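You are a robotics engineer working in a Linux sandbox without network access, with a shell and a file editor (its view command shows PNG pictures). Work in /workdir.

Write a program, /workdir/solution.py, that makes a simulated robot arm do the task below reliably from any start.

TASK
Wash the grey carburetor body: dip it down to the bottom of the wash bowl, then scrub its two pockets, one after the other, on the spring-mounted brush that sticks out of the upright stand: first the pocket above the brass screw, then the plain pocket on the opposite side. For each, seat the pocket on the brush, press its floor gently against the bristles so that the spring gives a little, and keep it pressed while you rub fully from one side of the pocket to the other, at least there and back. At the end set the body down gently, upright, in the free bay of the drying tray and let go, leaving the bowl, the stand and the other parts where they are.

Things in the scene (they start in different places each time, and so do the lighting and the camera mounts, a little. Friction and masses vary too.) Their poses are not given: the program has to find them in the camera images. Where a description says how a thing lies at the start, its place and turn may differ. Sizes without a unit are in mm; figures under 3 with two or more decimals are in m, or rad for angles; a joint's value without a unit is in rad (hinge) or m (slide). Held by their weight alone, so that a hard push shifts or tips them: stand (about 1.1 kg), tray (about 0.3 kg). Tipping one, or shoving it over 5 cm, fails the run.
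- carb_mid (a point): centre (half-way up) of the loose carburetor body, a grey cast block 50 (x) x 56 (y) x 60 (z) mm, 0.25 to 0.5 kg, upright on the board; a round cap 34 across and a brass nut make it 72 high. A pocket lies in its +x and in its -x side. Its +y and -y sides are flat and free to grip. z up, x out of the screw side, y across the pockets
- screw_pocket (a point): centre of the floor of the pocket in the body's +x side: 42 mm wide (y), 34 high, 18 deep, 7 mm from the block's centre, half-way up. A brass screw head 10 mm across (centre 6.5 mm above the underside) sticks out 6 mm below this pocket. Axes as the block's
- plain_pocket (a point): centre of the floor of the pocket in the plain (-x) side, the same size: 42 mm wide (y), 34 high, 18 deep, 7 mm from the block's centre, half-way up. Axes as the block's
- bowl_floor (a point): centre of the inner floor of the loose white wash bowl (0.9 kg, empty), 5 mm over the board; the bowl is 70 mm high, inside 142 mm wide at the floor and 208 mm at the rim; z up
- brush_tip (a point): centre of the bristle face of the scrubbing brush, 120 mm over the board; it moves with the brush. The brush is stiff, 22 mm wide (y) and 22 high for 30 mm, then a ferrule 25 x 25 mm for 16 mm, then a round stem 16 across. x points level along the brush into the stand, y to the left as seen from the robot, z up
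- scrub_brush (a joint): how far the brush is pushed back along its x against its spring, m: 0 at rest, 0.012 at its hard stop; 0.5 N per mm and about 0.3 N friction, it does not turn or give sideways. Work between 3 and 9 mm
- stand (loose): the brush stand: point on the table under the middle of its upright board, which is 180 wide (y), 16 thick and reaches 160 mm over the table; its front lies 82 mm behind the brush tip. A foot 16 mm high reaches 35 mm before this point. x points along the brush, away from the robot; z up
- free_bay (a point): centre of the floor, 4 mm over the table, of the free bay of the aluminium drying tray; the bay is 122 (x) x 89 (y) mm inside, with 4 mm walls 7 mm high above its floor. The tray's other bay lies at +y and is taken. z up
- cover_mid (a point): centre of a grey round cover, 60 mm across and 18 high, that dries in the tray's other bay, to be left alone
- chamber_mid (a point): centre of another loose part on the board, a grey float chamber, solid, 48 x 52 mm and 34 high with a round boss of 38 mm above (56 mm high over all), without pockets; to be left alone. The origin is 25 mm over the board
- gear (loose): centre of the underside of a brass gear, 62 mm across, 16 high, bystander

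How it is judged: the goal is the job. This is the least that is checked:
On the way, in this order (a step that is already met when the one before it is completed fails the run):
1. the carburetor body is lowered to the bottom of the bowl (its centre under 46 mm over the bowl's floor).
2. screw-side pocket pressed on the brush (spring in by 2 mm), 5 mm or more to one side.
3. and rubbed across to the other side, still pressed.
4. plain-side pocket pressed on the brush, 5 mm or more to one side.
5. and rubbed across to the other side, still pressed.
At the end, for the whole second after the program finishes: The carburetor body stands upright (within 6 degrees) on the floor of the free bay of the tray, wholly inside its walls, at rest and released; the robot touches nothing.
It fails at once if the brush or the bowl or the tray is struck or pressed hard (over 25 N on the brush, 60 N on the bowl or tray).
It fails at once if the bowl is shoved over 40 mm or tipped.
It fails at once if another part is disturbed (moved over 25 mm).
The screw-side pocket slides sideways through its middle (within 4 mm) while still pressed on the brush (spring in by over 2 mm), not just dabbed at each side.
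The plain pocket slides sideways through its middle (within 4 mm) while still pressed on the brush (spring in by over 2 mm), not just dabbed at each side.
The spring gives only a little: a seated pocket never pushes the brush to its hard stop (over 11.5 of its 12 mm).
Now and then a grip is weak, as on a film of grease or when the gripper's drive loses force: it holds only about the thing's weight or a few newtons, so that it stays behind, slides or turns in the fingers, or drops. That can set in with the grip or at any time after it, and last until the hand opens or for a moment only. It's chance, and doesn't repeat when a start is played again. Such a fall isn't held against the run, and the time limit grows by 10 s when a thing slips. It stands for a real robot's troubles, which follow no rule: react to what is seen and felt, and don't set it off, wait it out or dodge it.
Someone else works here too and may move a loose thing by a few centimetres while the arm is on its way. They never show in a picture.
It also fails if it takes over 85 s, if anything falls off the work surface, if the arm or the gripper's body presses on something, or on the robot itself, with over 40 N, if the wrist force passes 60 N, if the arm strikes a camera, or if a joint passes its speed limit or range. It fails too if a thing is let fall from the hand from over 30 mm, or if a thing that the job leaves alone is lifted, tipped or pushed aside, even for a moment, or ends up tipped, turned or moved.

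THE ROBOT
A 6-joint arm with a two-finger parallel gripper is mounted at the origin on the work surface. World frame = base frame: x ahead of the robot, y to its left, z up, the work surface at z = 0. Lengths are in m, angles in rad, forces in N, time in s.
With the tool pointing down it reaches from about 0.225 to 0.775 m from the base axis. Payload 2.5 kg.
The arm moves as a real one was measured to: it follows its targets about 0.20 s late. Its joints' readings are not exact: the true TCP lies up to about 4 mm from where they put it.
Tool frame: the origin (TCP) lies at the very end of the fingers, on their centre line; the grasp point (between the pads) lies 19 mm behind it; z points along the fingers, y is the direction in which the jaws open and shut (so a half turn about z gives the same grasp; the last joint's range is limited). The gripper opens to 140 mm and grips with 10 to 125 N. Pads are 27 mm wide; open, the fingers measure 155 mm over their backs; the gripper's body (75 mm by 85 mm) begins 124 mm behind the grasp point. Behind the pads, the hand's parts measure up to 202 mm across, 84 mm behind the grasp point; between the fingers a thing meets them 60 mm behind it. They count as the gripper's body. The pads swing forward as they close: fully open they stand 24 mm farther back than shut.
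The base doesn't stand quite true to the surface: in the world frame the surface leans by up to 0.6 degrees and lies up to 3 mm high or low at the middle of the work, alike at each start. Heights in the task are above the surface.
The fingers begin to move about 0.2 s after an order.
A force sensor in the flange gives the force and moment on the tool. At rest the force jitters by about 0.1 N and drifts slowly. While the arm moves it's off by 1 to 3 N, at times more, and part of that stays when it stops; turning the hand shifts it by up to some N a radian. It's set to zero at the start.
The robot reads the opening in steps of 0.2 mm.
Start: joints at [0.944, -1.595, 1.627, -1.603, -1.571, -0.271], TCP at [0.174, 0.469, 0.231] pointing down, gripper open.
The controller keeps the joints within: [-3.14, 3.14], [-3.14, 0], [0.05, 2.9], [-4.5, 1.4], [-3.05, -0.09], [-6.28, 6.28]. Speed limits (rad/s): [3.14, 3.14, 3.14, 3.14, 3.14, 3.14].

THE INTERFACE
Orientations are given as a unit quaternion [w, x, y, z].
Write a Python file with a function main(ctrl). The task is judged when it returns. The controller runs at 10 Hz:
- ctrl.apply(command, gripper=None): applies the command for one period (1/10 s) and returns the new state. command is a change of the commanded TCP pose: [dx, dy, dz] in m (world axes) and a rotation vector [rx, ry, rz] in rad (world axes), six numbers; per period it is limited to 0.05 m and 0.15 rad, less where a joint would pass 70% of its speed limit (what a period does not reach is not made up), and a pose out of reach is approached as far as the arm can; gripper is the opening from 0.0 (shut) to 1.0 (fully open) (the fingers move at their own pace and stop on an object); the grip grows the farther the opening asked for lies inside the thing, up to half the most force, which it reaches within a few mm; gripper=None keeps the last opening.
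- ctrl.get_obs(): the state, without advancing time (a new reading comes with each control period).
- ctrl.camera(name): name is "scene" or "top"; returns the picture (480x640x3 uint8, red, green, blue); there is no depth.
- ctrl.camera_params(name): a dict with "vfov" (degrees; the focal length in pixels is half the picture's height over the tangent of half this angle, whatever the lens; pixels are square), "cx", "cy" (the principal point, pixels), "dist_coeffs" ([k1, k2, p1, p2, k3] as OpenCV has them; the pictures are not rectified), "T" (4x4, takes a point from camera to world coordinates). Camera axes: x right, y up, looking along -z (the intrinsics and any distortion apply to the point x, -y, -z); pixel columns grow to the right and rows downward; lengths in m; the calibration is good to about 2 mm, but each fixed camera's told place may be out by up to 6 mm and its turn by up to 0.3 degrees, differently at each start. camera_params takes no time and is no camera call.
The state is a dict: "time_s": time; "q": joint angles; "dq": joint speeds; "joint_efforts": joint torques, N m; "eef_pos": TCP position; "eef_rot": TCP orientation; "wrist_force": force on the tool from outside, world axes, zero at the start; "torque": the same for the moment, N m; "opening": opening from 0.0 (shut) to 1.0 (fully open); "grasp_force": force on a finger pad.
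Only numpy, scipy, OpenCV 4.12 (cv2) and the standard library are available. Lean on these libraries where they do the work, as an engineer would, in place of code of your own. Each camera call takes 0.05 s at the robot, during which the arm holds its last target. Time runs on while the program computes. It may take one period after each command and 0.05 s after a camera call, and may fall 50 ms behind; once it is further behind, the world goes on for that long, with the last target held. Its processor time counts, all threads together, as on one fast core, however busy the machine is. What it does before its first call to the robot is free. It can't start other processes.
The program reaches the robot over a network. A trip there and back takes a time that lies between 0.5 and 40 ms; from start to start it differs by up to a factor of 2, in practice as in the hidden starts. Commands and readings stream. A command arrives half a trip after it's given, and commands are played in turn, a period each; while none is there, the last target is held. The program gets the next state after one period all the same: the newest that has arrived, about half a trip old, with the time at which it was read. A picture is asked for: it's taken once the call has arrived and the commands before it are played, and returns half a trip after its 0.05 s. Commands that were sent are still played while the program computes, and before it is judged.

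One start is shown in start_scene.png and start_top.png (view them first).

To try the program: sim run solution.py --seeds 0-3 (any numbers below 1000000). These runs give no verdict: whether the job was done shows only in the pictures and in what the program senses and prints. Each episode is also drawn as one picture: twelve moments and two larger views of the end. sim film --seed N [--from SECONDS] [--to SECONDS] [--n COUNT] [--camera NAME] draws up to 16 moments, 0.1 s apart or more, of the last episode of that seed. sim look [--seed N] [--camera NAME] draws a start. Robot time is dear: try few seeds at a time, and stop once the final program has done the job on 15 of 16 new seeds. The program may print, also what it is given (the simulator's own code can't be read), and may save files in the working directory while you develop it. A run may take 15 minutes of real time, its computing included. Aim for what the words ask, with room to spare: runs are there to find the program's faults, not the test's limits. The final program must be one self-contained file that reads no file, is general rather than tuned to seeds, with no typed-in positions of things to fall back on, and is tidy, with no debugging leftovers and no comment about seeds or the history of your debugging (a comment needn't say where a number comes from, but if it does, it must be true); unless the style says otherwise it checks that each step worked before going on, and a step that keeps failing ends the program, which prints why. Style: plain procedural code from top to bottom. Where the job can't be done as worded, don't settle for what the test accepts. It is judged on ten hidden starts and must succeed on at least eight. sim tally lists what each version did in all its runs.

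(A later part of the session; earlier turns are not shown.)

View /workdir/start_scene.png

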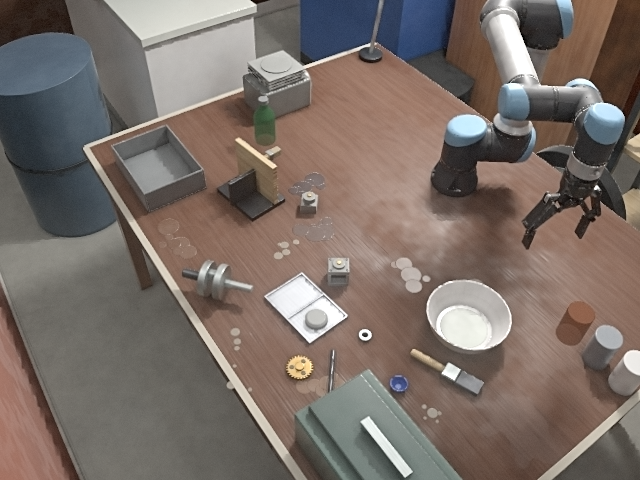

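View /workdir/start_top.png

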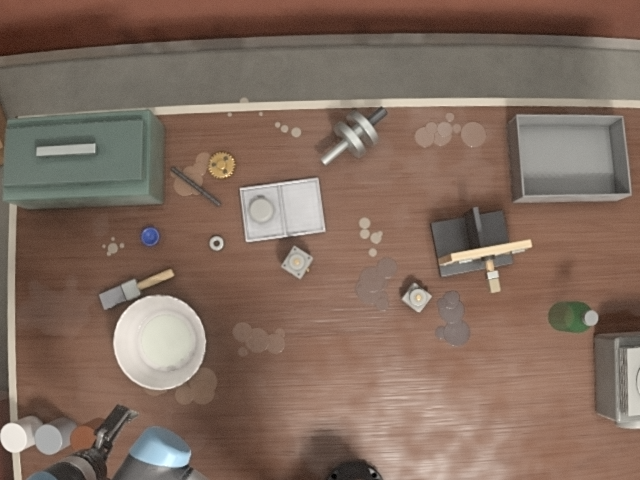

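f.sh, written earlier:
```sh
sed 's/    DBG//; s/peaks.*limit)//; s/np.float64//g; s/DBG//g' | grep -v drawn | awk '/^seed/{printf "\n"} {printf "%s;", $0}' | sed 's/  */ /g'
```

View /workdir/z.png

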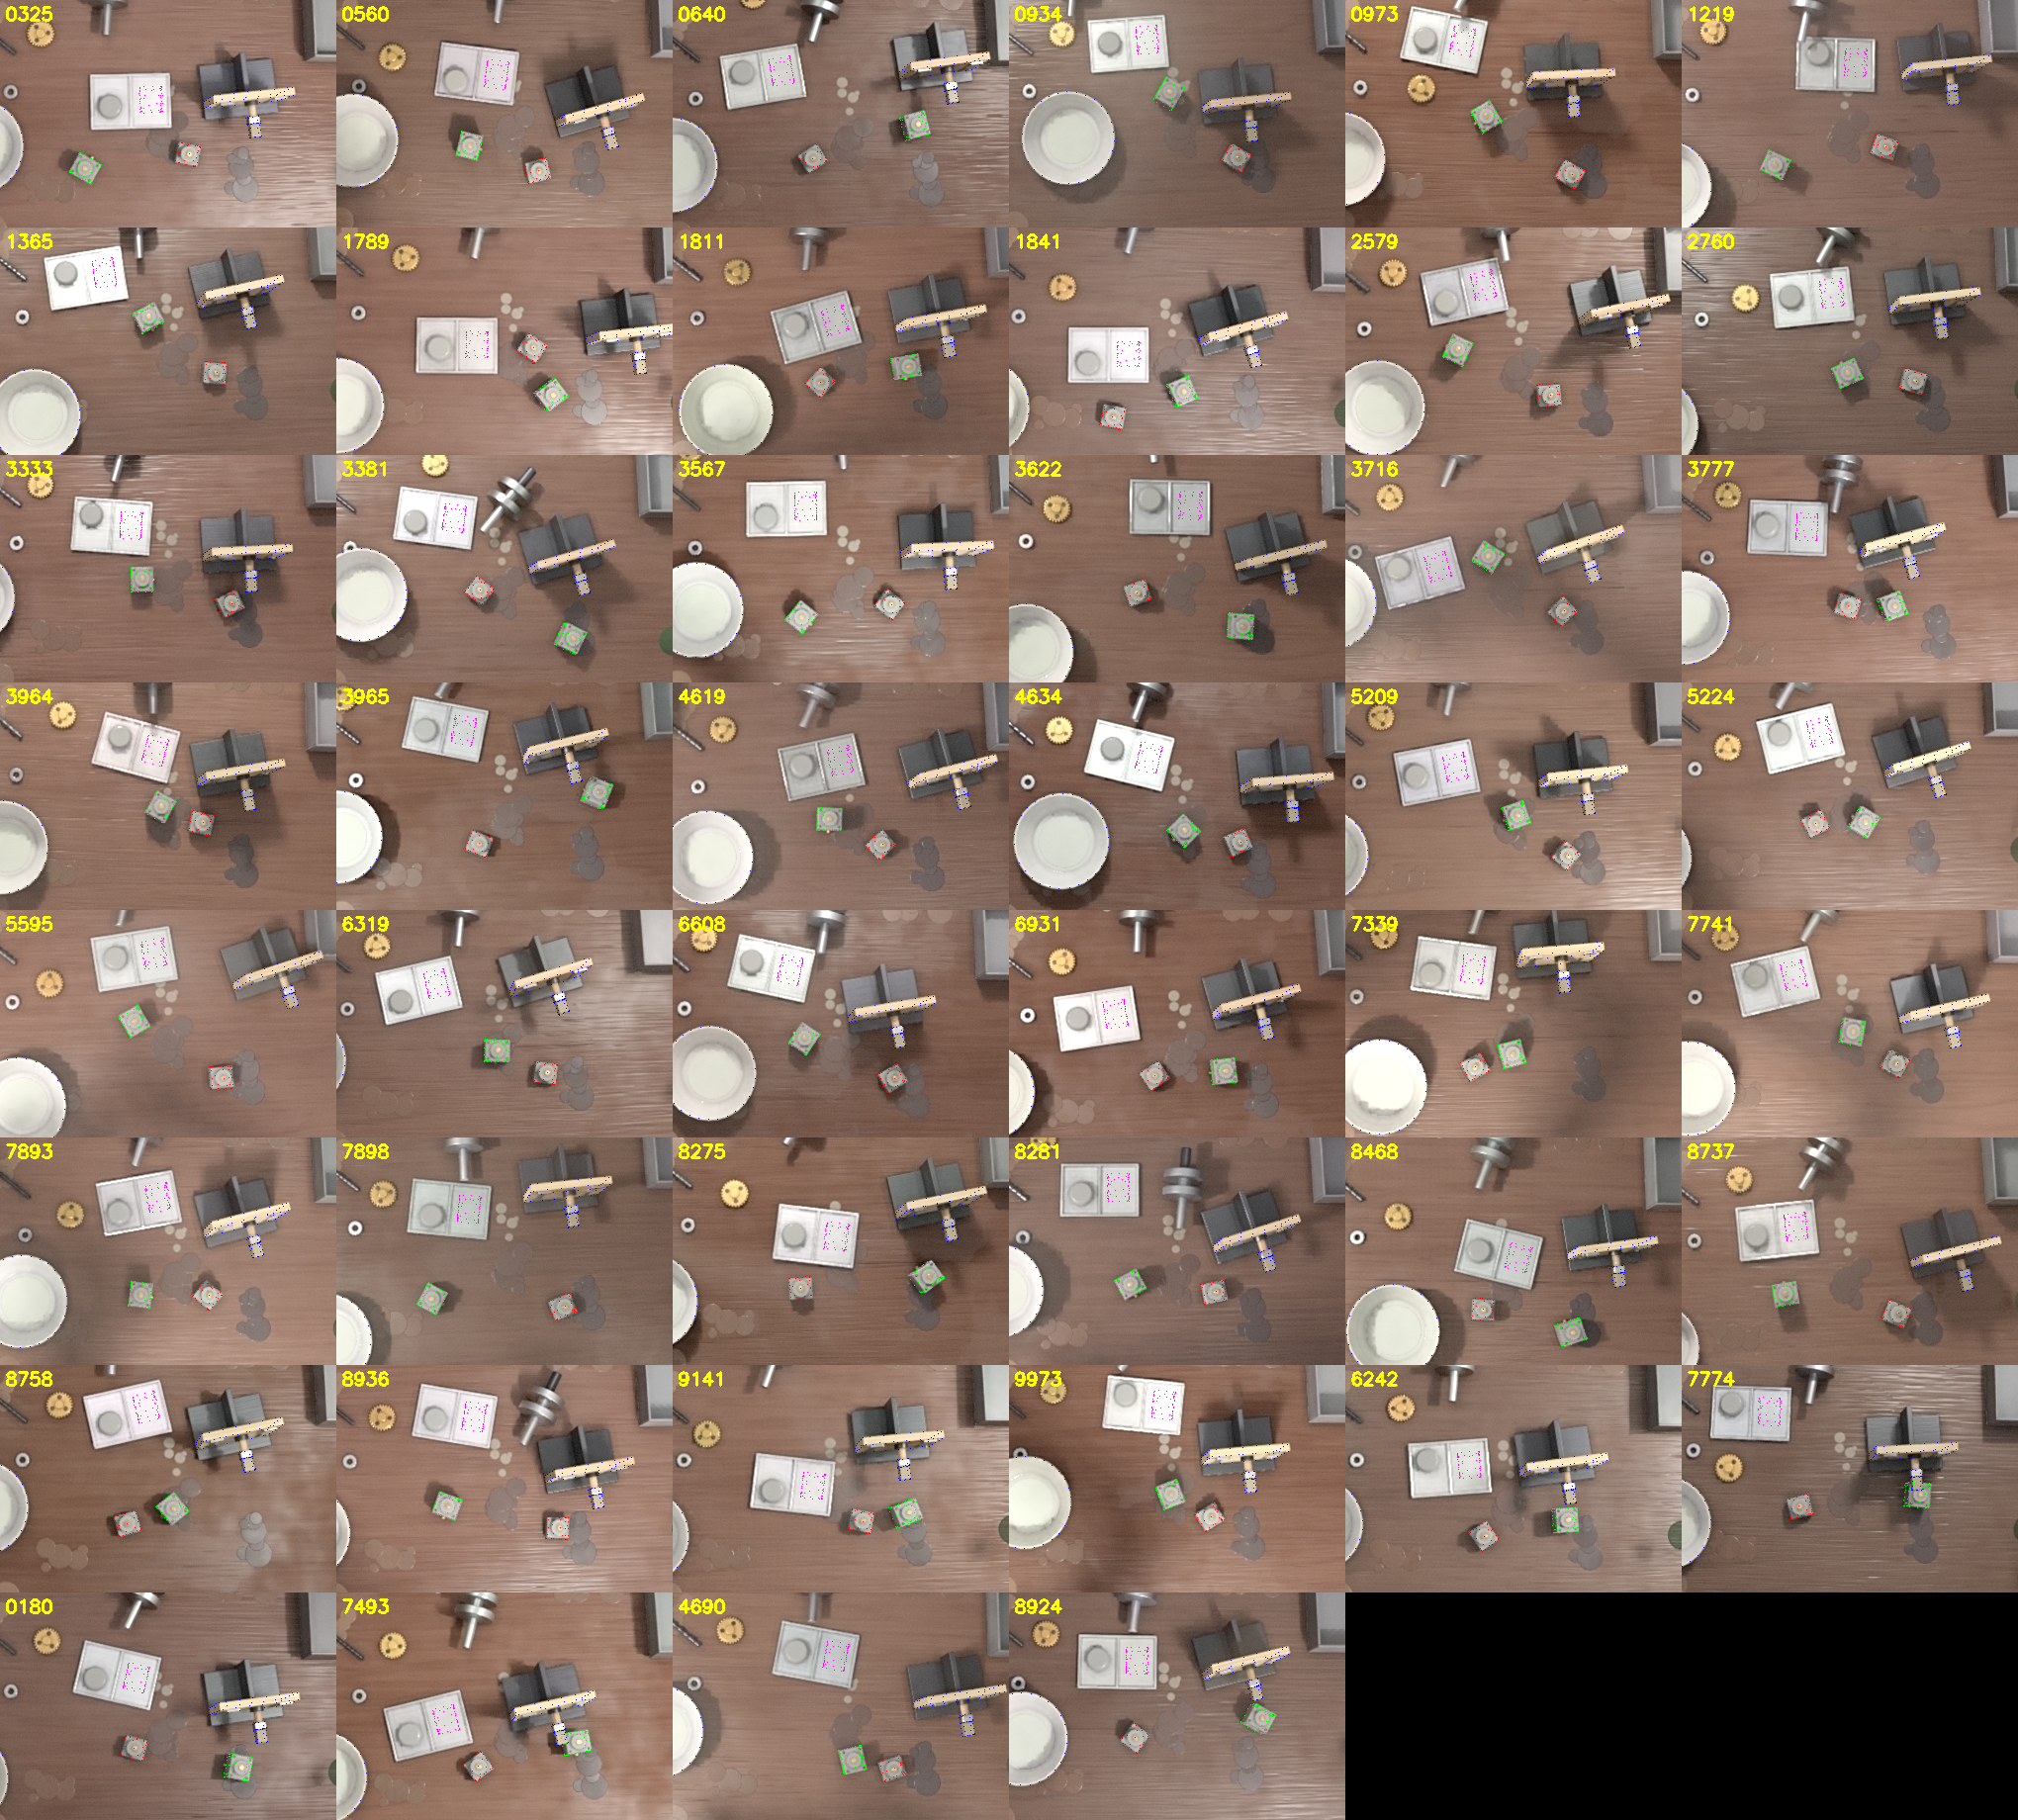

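```bash
cd /workdir; cat sol.py wrap.py > dev.py; sed -i 's/| grep -v drawn/| grep -v -e drawn/' f.sh; sim run dev.py --seeds 12,14,16,17,19,20,118,0 | tee out.txt | sh f.sh; grep drawn out.txt
```

```text

seed 12: ran (70.28 s, 1.04 s of it while the program computed); : {'wrist_N': 12.98, 'joint_speed': 0.62}; printed:; key 6242; survey [0.64 0.6 0.47 0.28 0.12] [ 2.4 -2.7]; body [0.39 0.38 0.25 0.23] [ 0.46 -0.186 0.03 ] -88; chamber 0.41 screw 1.9; align 0.5 [-0.3 -3.6]; track stand 0.43 [0. 0.] -0.2; spot [((0.35), [2.0, 0.0]), ((0.39), [-0.0, 0.0]), ((0.38), [0.0, 0.0])]; room 0; shuffle 0.05 -15 32 [ 0.4 -0.2 0.03] 0 0.025; spot [((0.35), [2.0, -0.0]), ((0.35), [2.0, -0.0])]; touch -0.3; track stand 0.42 [0.3 0. ] 0.4; spot [((0.31), [1.0, 2.0]), ((0.29), [-1.0, 2.0]), ((0.32), [1.0, 2.0])]; room 24; spot [((0.33), [0.0, 0.0]), ((0.33), [0.0, 0.0])]; held 0.36 0.37 [ 1.8 -1.8] -1.2; track bowl 0.63 [1.2 0.9] 0.0; touch 0.9; 25.2 s, dip: done; held 0.34 0.34 [2.7 1.8] 1.2; screw 3.1; track stand 0.42 [ 0. -0.3] -0.2; wall 11.9; floor 0.9; rub [2.2 2.3]; rub [1.9 2.3]; rub [2. 2.4]; rub [1.9 2.3]; 41.2 s, screw pocket: done; held 0.35 0.36 [-1.8 -1.5] -2.4; screw 4.0; track stand 0.42 [0.3 0.9] -0.2; wall 9.0; floor -1.1; rub [2.2 2.3]; rub [1.9 2.3]; rub [2. 2.5]; rub [1.9 2.3]; 62.0 s, plain pocket: done; held 0.36 0.37 [ 0. -1.2] -2.0; track tray 0.63 [-0.3 0. ] -0.3; track tray 0.56 [ 0.3 -0.3] 0.0; touch 1.5; spot [((0.41), [-0.0, -3.0]), ((0.41), [-0.0, -3.0])]; bay [-2.7 0. 1.3]; 68.9 s, tray: done;
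seed 14: ran (73.53 s, 0.91 s of it while the program computed); : {'wrist_N': 13.69, 'joint_speed': 0.59}; printed:; key 7774; survey [0.62 0.57 0.39 0.27 0.11] [5.1 3.3]; body [0.37 0.35 0.24 0.23] [ 0.502 -0.223 0.03 ] -94; chamber 0.41 screw 1.3; align 0.42 [-0.9 -9.9]; track stand 0.45 [-0.3 3. ] -0.6; spot [((0.35), [2.0, 4.0]), ((0.39), [0.0, -0.0]), ((0.37), [0.0, 0.0])]; room 0; shuffle 0.05 -45 28 [ 0.4 -0.28 0.03] 0 0.025; spot [((0.35), [2.0, 5.0]), ((0.34), [1.0, 4.0])]; touch -1.0; track stand 0.43 [0. 0.] 0.0; spot [((0.37), [2.0, 2.0]), ((0.35), [-0.0, -3.0]), ((0.35), [0.0, -1.0])]; room 1000; spot [((0.32), [-0.0, 0.0]), ((0.32), [-0.0, 0.0])]; held 0.31 0.31 [-2.7 -5.4] -8.6; track bowl 0.59 [ 1.2 -0.3] 0.0; touch 0.5; 28.3 s, dip: done; held 0.40 0.40 [ 1.2 -0.3] 2.4; screw 3.7; track stand 0.44 [0. 0.] 0.0; wall 10.4; floor 1.0; rub [2.6 2.7]; rub [2. 2.7]; rub [2. 2.7]; rub [2. 2.7]; 44.1 s, screw pocket: done; held 0.40 0.40 [ 0.3 -1.2] -2.0; screw 4.5; track stand 0.43 [0. 0.] -0.2; wall 10.4; floor 1.7; rub [2.6 2.7]; rub [2. 2.7]; rub [2. 2.7]; rub [2. 2.7]; 65.3 s, plain pocket: done; held 0.40 0.41 [-2.7 -5.4] -3.3; track tray 0.58 [-0.9 -0.6] 0.2; track tray 0.51 [0. 0.3] -0.2; touch 2.9; spot [((0.37), [-3.0, -4.0]), ((0.37), [-3.0, -4.0])]; bay [-4. 2.8 2.8]; 72.2 s, tray: done;
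seed 16: ran (28.54 s, 4.03 s of it while the program computed); : {'wrist_N': 0.77, 'joint_speed': 0.43}; upsets: ['carb was moved 20 mm at 3.0 s']; printed:; key 7493; survey [0.64 0.59 0.48 0.31 0.12] [ 7.5 16.5]; body [0.41 0.39 0.31 0.26] [ 0.475 -0.207 0.03 ] 8; chamber 0.44 screw -7.4; align 0.56 [ 0.3 -7.2]; track stand 0.41 [-0.3 3.9] 0.6; spot [((0.1), [-7.0, 25.0]), ((0.44), [20.0, -4.0]), ((0.41), [20.0, -4.0])]; room 0; 4.2 s, dip: there is no room to take hold of the body; body [0.42 0.39 0.39 0.37] [ 0.495 -0.217 0.028] -36; track stand 0.41 [0.3 0.3] 0.0; spot [((0.24), [-1.0, 0.0]), ((0.44), [0.0, 0.0]), ((0.42), [0.0, 0.0])]; room 0; 13.2 s, dip: there is no room to take hold of the body; body [0.42 0.39 0.39 0.37] [ 0.495 -0.217 0.028] -36; track stand 0.41 [0. 0.] 0.0; spot [((0.22), [-2.0, 0.0]), ((0.44), [0.0, 0.0]), ((0.42), [0.0, 0.0])]; room 0; 22.1 s, dip: there is no room to take hold of the body; body [0.42 0.39 0.39 0.37] [ 0.495 -0.217 0.028] -36; giving up: the step 'dip' failed three times;
seed 17: ran (53.87 s, 1.02 s of it while the program computed); : {'wrist_N': 13.21, 'joint_speed': 0.44}; printed:; key 4690; survey [0.58 0.54 0.44 0.26 0.11] [13.8 -5.4]; body [0.42 0.42 0.23 0.22] [ 0.424 -0.066 0.03 ] -77; chamber 0.4 screw 2.4; align 0.51 [ 0.3 -2.7]; track stand 0.43 [ 0.3 -1.5] 0.0; spot [((0.37), [1.0, -0.0]), ((0.05), [-46.0, -13.0]), ((0.37), [1.0, -0.0])]; room 29; spot [((0.39), [-0.0, 0.0]), ((0.39), [-0.0, 0.0])]; held 0.42 0.42 [0. 0.] 0.4; track bowl 0.63 [0. 0.] 0.0; touch 1.2; 15.2 s, dip: done; held 0.33 0.34 [1.5 3.3] 6.1; screw 4.9; track stand 0.45 [0.3 0.3] 0.0; wall 10.8; floor -0.3; rub [1.9 2.6]; rub [1.9 2.6]; rub [1.9 2.6]; rub [1.9 2.6]; 30.5 s, screw pocket: done; held 0.35 0.37 [-2.1 0.9] -4.4; screw 5.1; track stand 0.44 [0.3 0.3] 0.0; wall 10.0; floor -1.9; rub [1.9 2.6]; rub [1.9 2.7]; rub [2. 2.7]; rub [2. 2.7]; 45.6 s, plain pocket: done; held 0.39 0.40 [-1.8 0.3] -3.6; track tray 0.57 [0. 0.] -0.2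; track tray 0.52 [0.3 0.3] 0.2; touch 2.4; spot [((0.36), [-2.0, 0.0]), ((0.36), [-2.0, 0.0])]; bay [-0.3 1.1 2.3]; 52.5 s, tray: done;
seed 19: ran (63.88 s, 1.15 s of it while the program computed); : {'wrist_N': 12.92, 'joint_speed': 0.61}; printed:; key 0180; survey [0.62 0.58 0.46 0.32 0.1 ] [-8.4 -5.1]; body [0.39 0.37 0.27 0.25] [ 0.417 -0.233 0.03 ] 78; chamber 0.42 screw 4.1; align 0.52 [ 0. -3.]; track stand 0.45 [-0.3 -0.3] -0.2; spot [((0.35), [-1.0, 0.0]), ((0.35), [0.0, -0.0]), ((0.36), [0.0, -0.0])]; room 0; shuffle 0.056 30 24 [ 0.36 -0.24 0.03] 0 0.025; spot [((0.33), [-1.0, 1.0]), ((0.33), [-1.0, 2.0])]; touch -0.3; track stand 0.45 [0. 0.] 0.0; spot [((0.33), [-1.0, 2.0]), ((0.0), [-25.0, -42.0]), ((0.32), [-1.0, 2.0])]; room 1000; spot [((0.38), [-0.0, 1.0]), ((0.38), [-0.0, 1.0])]; held 0.37 0.38 [-2.1 0. ] 2.1; track bowl 0.59 [0.9 2.7] 0.0; touch 1.1; 27.0 s, dip: done; held 0.34 0.34 [-3.3 -1.5] -0.8; screw 5.9; track stand 0.45 [0. 0.] 0.0; wall 7.4; floor -1.8; rub [2.6 2.7]; rub [2. 2.7]; rub [2. 2.7]; rub [2. 2.7]; 41.1 s, screw pocket: done; held 0.35 0.36 [0. 1.5] -3.2; screw 6.2; track stand 0.45 [0. 0.3] 0.0; wall 9.4; floor -2.0; rub [2.6 2.7]; rub [2. 2.7]; rub [2. 2.7]; rub [2. 2.7]; 56.0 s, plain pocket: done; held 0.40 0.40 [0.9 1.5] -2.5; track tray 0.63 [-0.3 0. ] -0.3; track tray 0.58 [ 0. -0.3] 0.3; touch 3.1; spot [((0.45), [0.0, 5.0]), ((0.45), [0.0, 5.0])]; bay [4.7 0.8 3. ]; 62.5 s, tray: done;
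seed 20: ran (54.65 s, 0.88 s of it while the program computed); : {'wrist_N': 17.34, 'joint_speed': 0.45}; upsets: ['carb was moved 26 mm at 3.2 s']; printed:; key 8924; survey [0.62 0.57 0.44 0.36 0.1 ] [0. 0.9]; body [0.4 0.39 0.31 0.23] [ 0.51 -0.275 0.03 ] -30; chamber 0.42 screw 1.2; align 0.55 [1.8 4.5]; track stand 0.35 [-1.8 0.3] -0.2; spot [((0.37), [-22.0, 18.0]), ((0.38), [-21.0, 15.0]), ((0.37), [-21.0, 16.0])]; room 17; spot [((0.36), [-1.0, 3.0]), ((0.36), [-1.0, 3.0])]; held 0.37 0.37 [ 0. -0.9] -1.2; track bowl 0.58 [2.1 0.9] 0.0; touch -0.9; 16.8 s, dip: done; held 0.40 0.41 [-1.8 -1.5] 0.0; screw 2.8; track stand 0.38 [0. 0.] 0.0; wall 9.3; floor -0.4; rub [2.4 2.6]; rub [1.9 2.4]; rub [2. 2.6]; rub [1.9 2.4]; 31.1 s, screw pocket: done; held 0.38 0.39 [-0.6 0.6] -2.0; screw 3.0; track stand 0.38 [0. 0.3] -0.4; wall 11.0; floor 0.6; rub [2.5 2.7]; rub [2. 2.5]; rub [2. 2.7]; rub [2. 2.5]; 46.6 s, plain pocket: done; held 0.42 0.42 [-0.3 -0.9] -1.6; track tray 0.6 [ 0.3 -0.6] -0.8; track tray 0.55 [-0.6 0.6] -0.2; touch 1.5; spot [((0.41), [-1.0, -0.0]), ((0.41), [-1.0, -0.0])]; bay [-0.4 0.5 1.4]; 53.3 s, tray: done;
seed 118: stopped at 49.06 s: the arm or the gripper's body pressed on something with over 40 N (arm upper on carb_c1) (49.06 s, 0.78 s of it while the program computed); : {'wrist_N': 61.48, 'joint_speed': 0.47}; upsets: ['carb was moved 15 mm at 3.0 s']; printed:; key 1811; survey [0.6 0.56 0.46 0.27 0.09] [-1.2 -2.7]; body [0.43 0.41 0.31 0.22] [ 0.463 -0.186 0.03 ] 8; chamber 0.45 screw -4.7; align 0.44 [3.6 0.6]; track stand 0.46 [0.3 1.2] 0.2; spot [((0.41), [-14.0, 6.0]), ((0.43), [-15.0, 6.0]), ((0.43), [-14.0, 6.0])]; room 11; spot [((0.36), [0.0, -1.0]), ((0.36), [0.0, -1.0])]; held 0.39 0.40 [ 0.9 -1.5] 1.3; track bowl 0.62 [0.9 0. ] 0.0; touch -1.4; 15.4 s, dip: done; held 0.33 0.36 [0.9 0.6] 6.1; screw 6.8; track stand 0.47 [0.3 0. ] 0.0; wall 7.9; floor 0.9; rub [2.5 2.7]; rub [2. 2.5]; rub [2. 2.7]; rub [2. 2.5]; 30.6 s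, screw pocket: done; held 0.34 0.36 [1.5 2.1] -4.9; screw 7.4; track stand 0.46 [0. 0.] 0.0; wall 9.9; floor 0.1; rub [2.5 2.7]; rub [2. 2.6]; rub [2.1 2.6]; rub [2. 2.5]; 45.8 s, plain pocket: done;
seed 0: stopped at 48.10 s: the arm or the gripper's body pressed on something with over 40 N (arm upper on carb_c1) (48.1 s, 0.8 s of it while the program computed); : {'wrist_N': 40.77, 'joint_speed': 0.61}; printed:; key 4274; survey [0.61 0.6 0.49 0.24 0.09] [-15. -2.1]; body [0.48 0.46 0.28 0.25] [0.423 0.031 0.03 ] -95; chamber 0.44 screw 4.5; align 0.34 [5.7 1.2]; track stand 0.44 [0.3 0. ] 0.0; spot [((0.4), [0.0, -1.0]), ((0.0), [-57.0, -12.0]), ((0.4), [0.0, -1.0])]; room 20; spot [((0.43), [0.0, 1.0]), ((0.43), [0.0, 1.0])]; held 0.37 0.37 [1.2 0.6] -0.0; track bowl 0.58 [0. 0.3] 0.0; touch 0.7; 14.4 s, dip: done; held 0.35 0.37 [1.8 3.3] 3.6; screw 7.5; track stand 0.46 [0. 0.] 0.0; wall 10.0; floor -1.2; rub [2.6 2.7]; rub [2. 2.7]; rub [2.1 2.7]; rub [1.9 2.7]; 29.8 s, screw pocket: done; held 0.35 0.38 [0.3 1.8] -4.9; screw 8.3; track stand 0.46 [0.3 0.6] 0.0; wall 9.4; floor -0.7; rub [2.6 2.7]; rub [2. 2.6]; rub [2. 2.7]; rub [2. 2.6]; 44.9 s, plain pocket: done;8 run;seed 0 drawn, picture: /workdir/pics/film_86_0.png
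seed 12 drawn, picture: /workdir/pics/film_86_12.png
seed 14 drawn, picture: /workdir/pics/film_86_14.png
seed 16 drawn, picture: /workdir/pics/film_86_16.png
seed 17 drawn, picture: /workdir/pics/film_86_17.png
seed 19 drawn, picture: /workdir/pics/film_86_19.png
seed 20 drawn, picture: /workdir/pics/film_86_20.png
seed 118 drawn, picture: /workdir/pics/film_86_118.png
```

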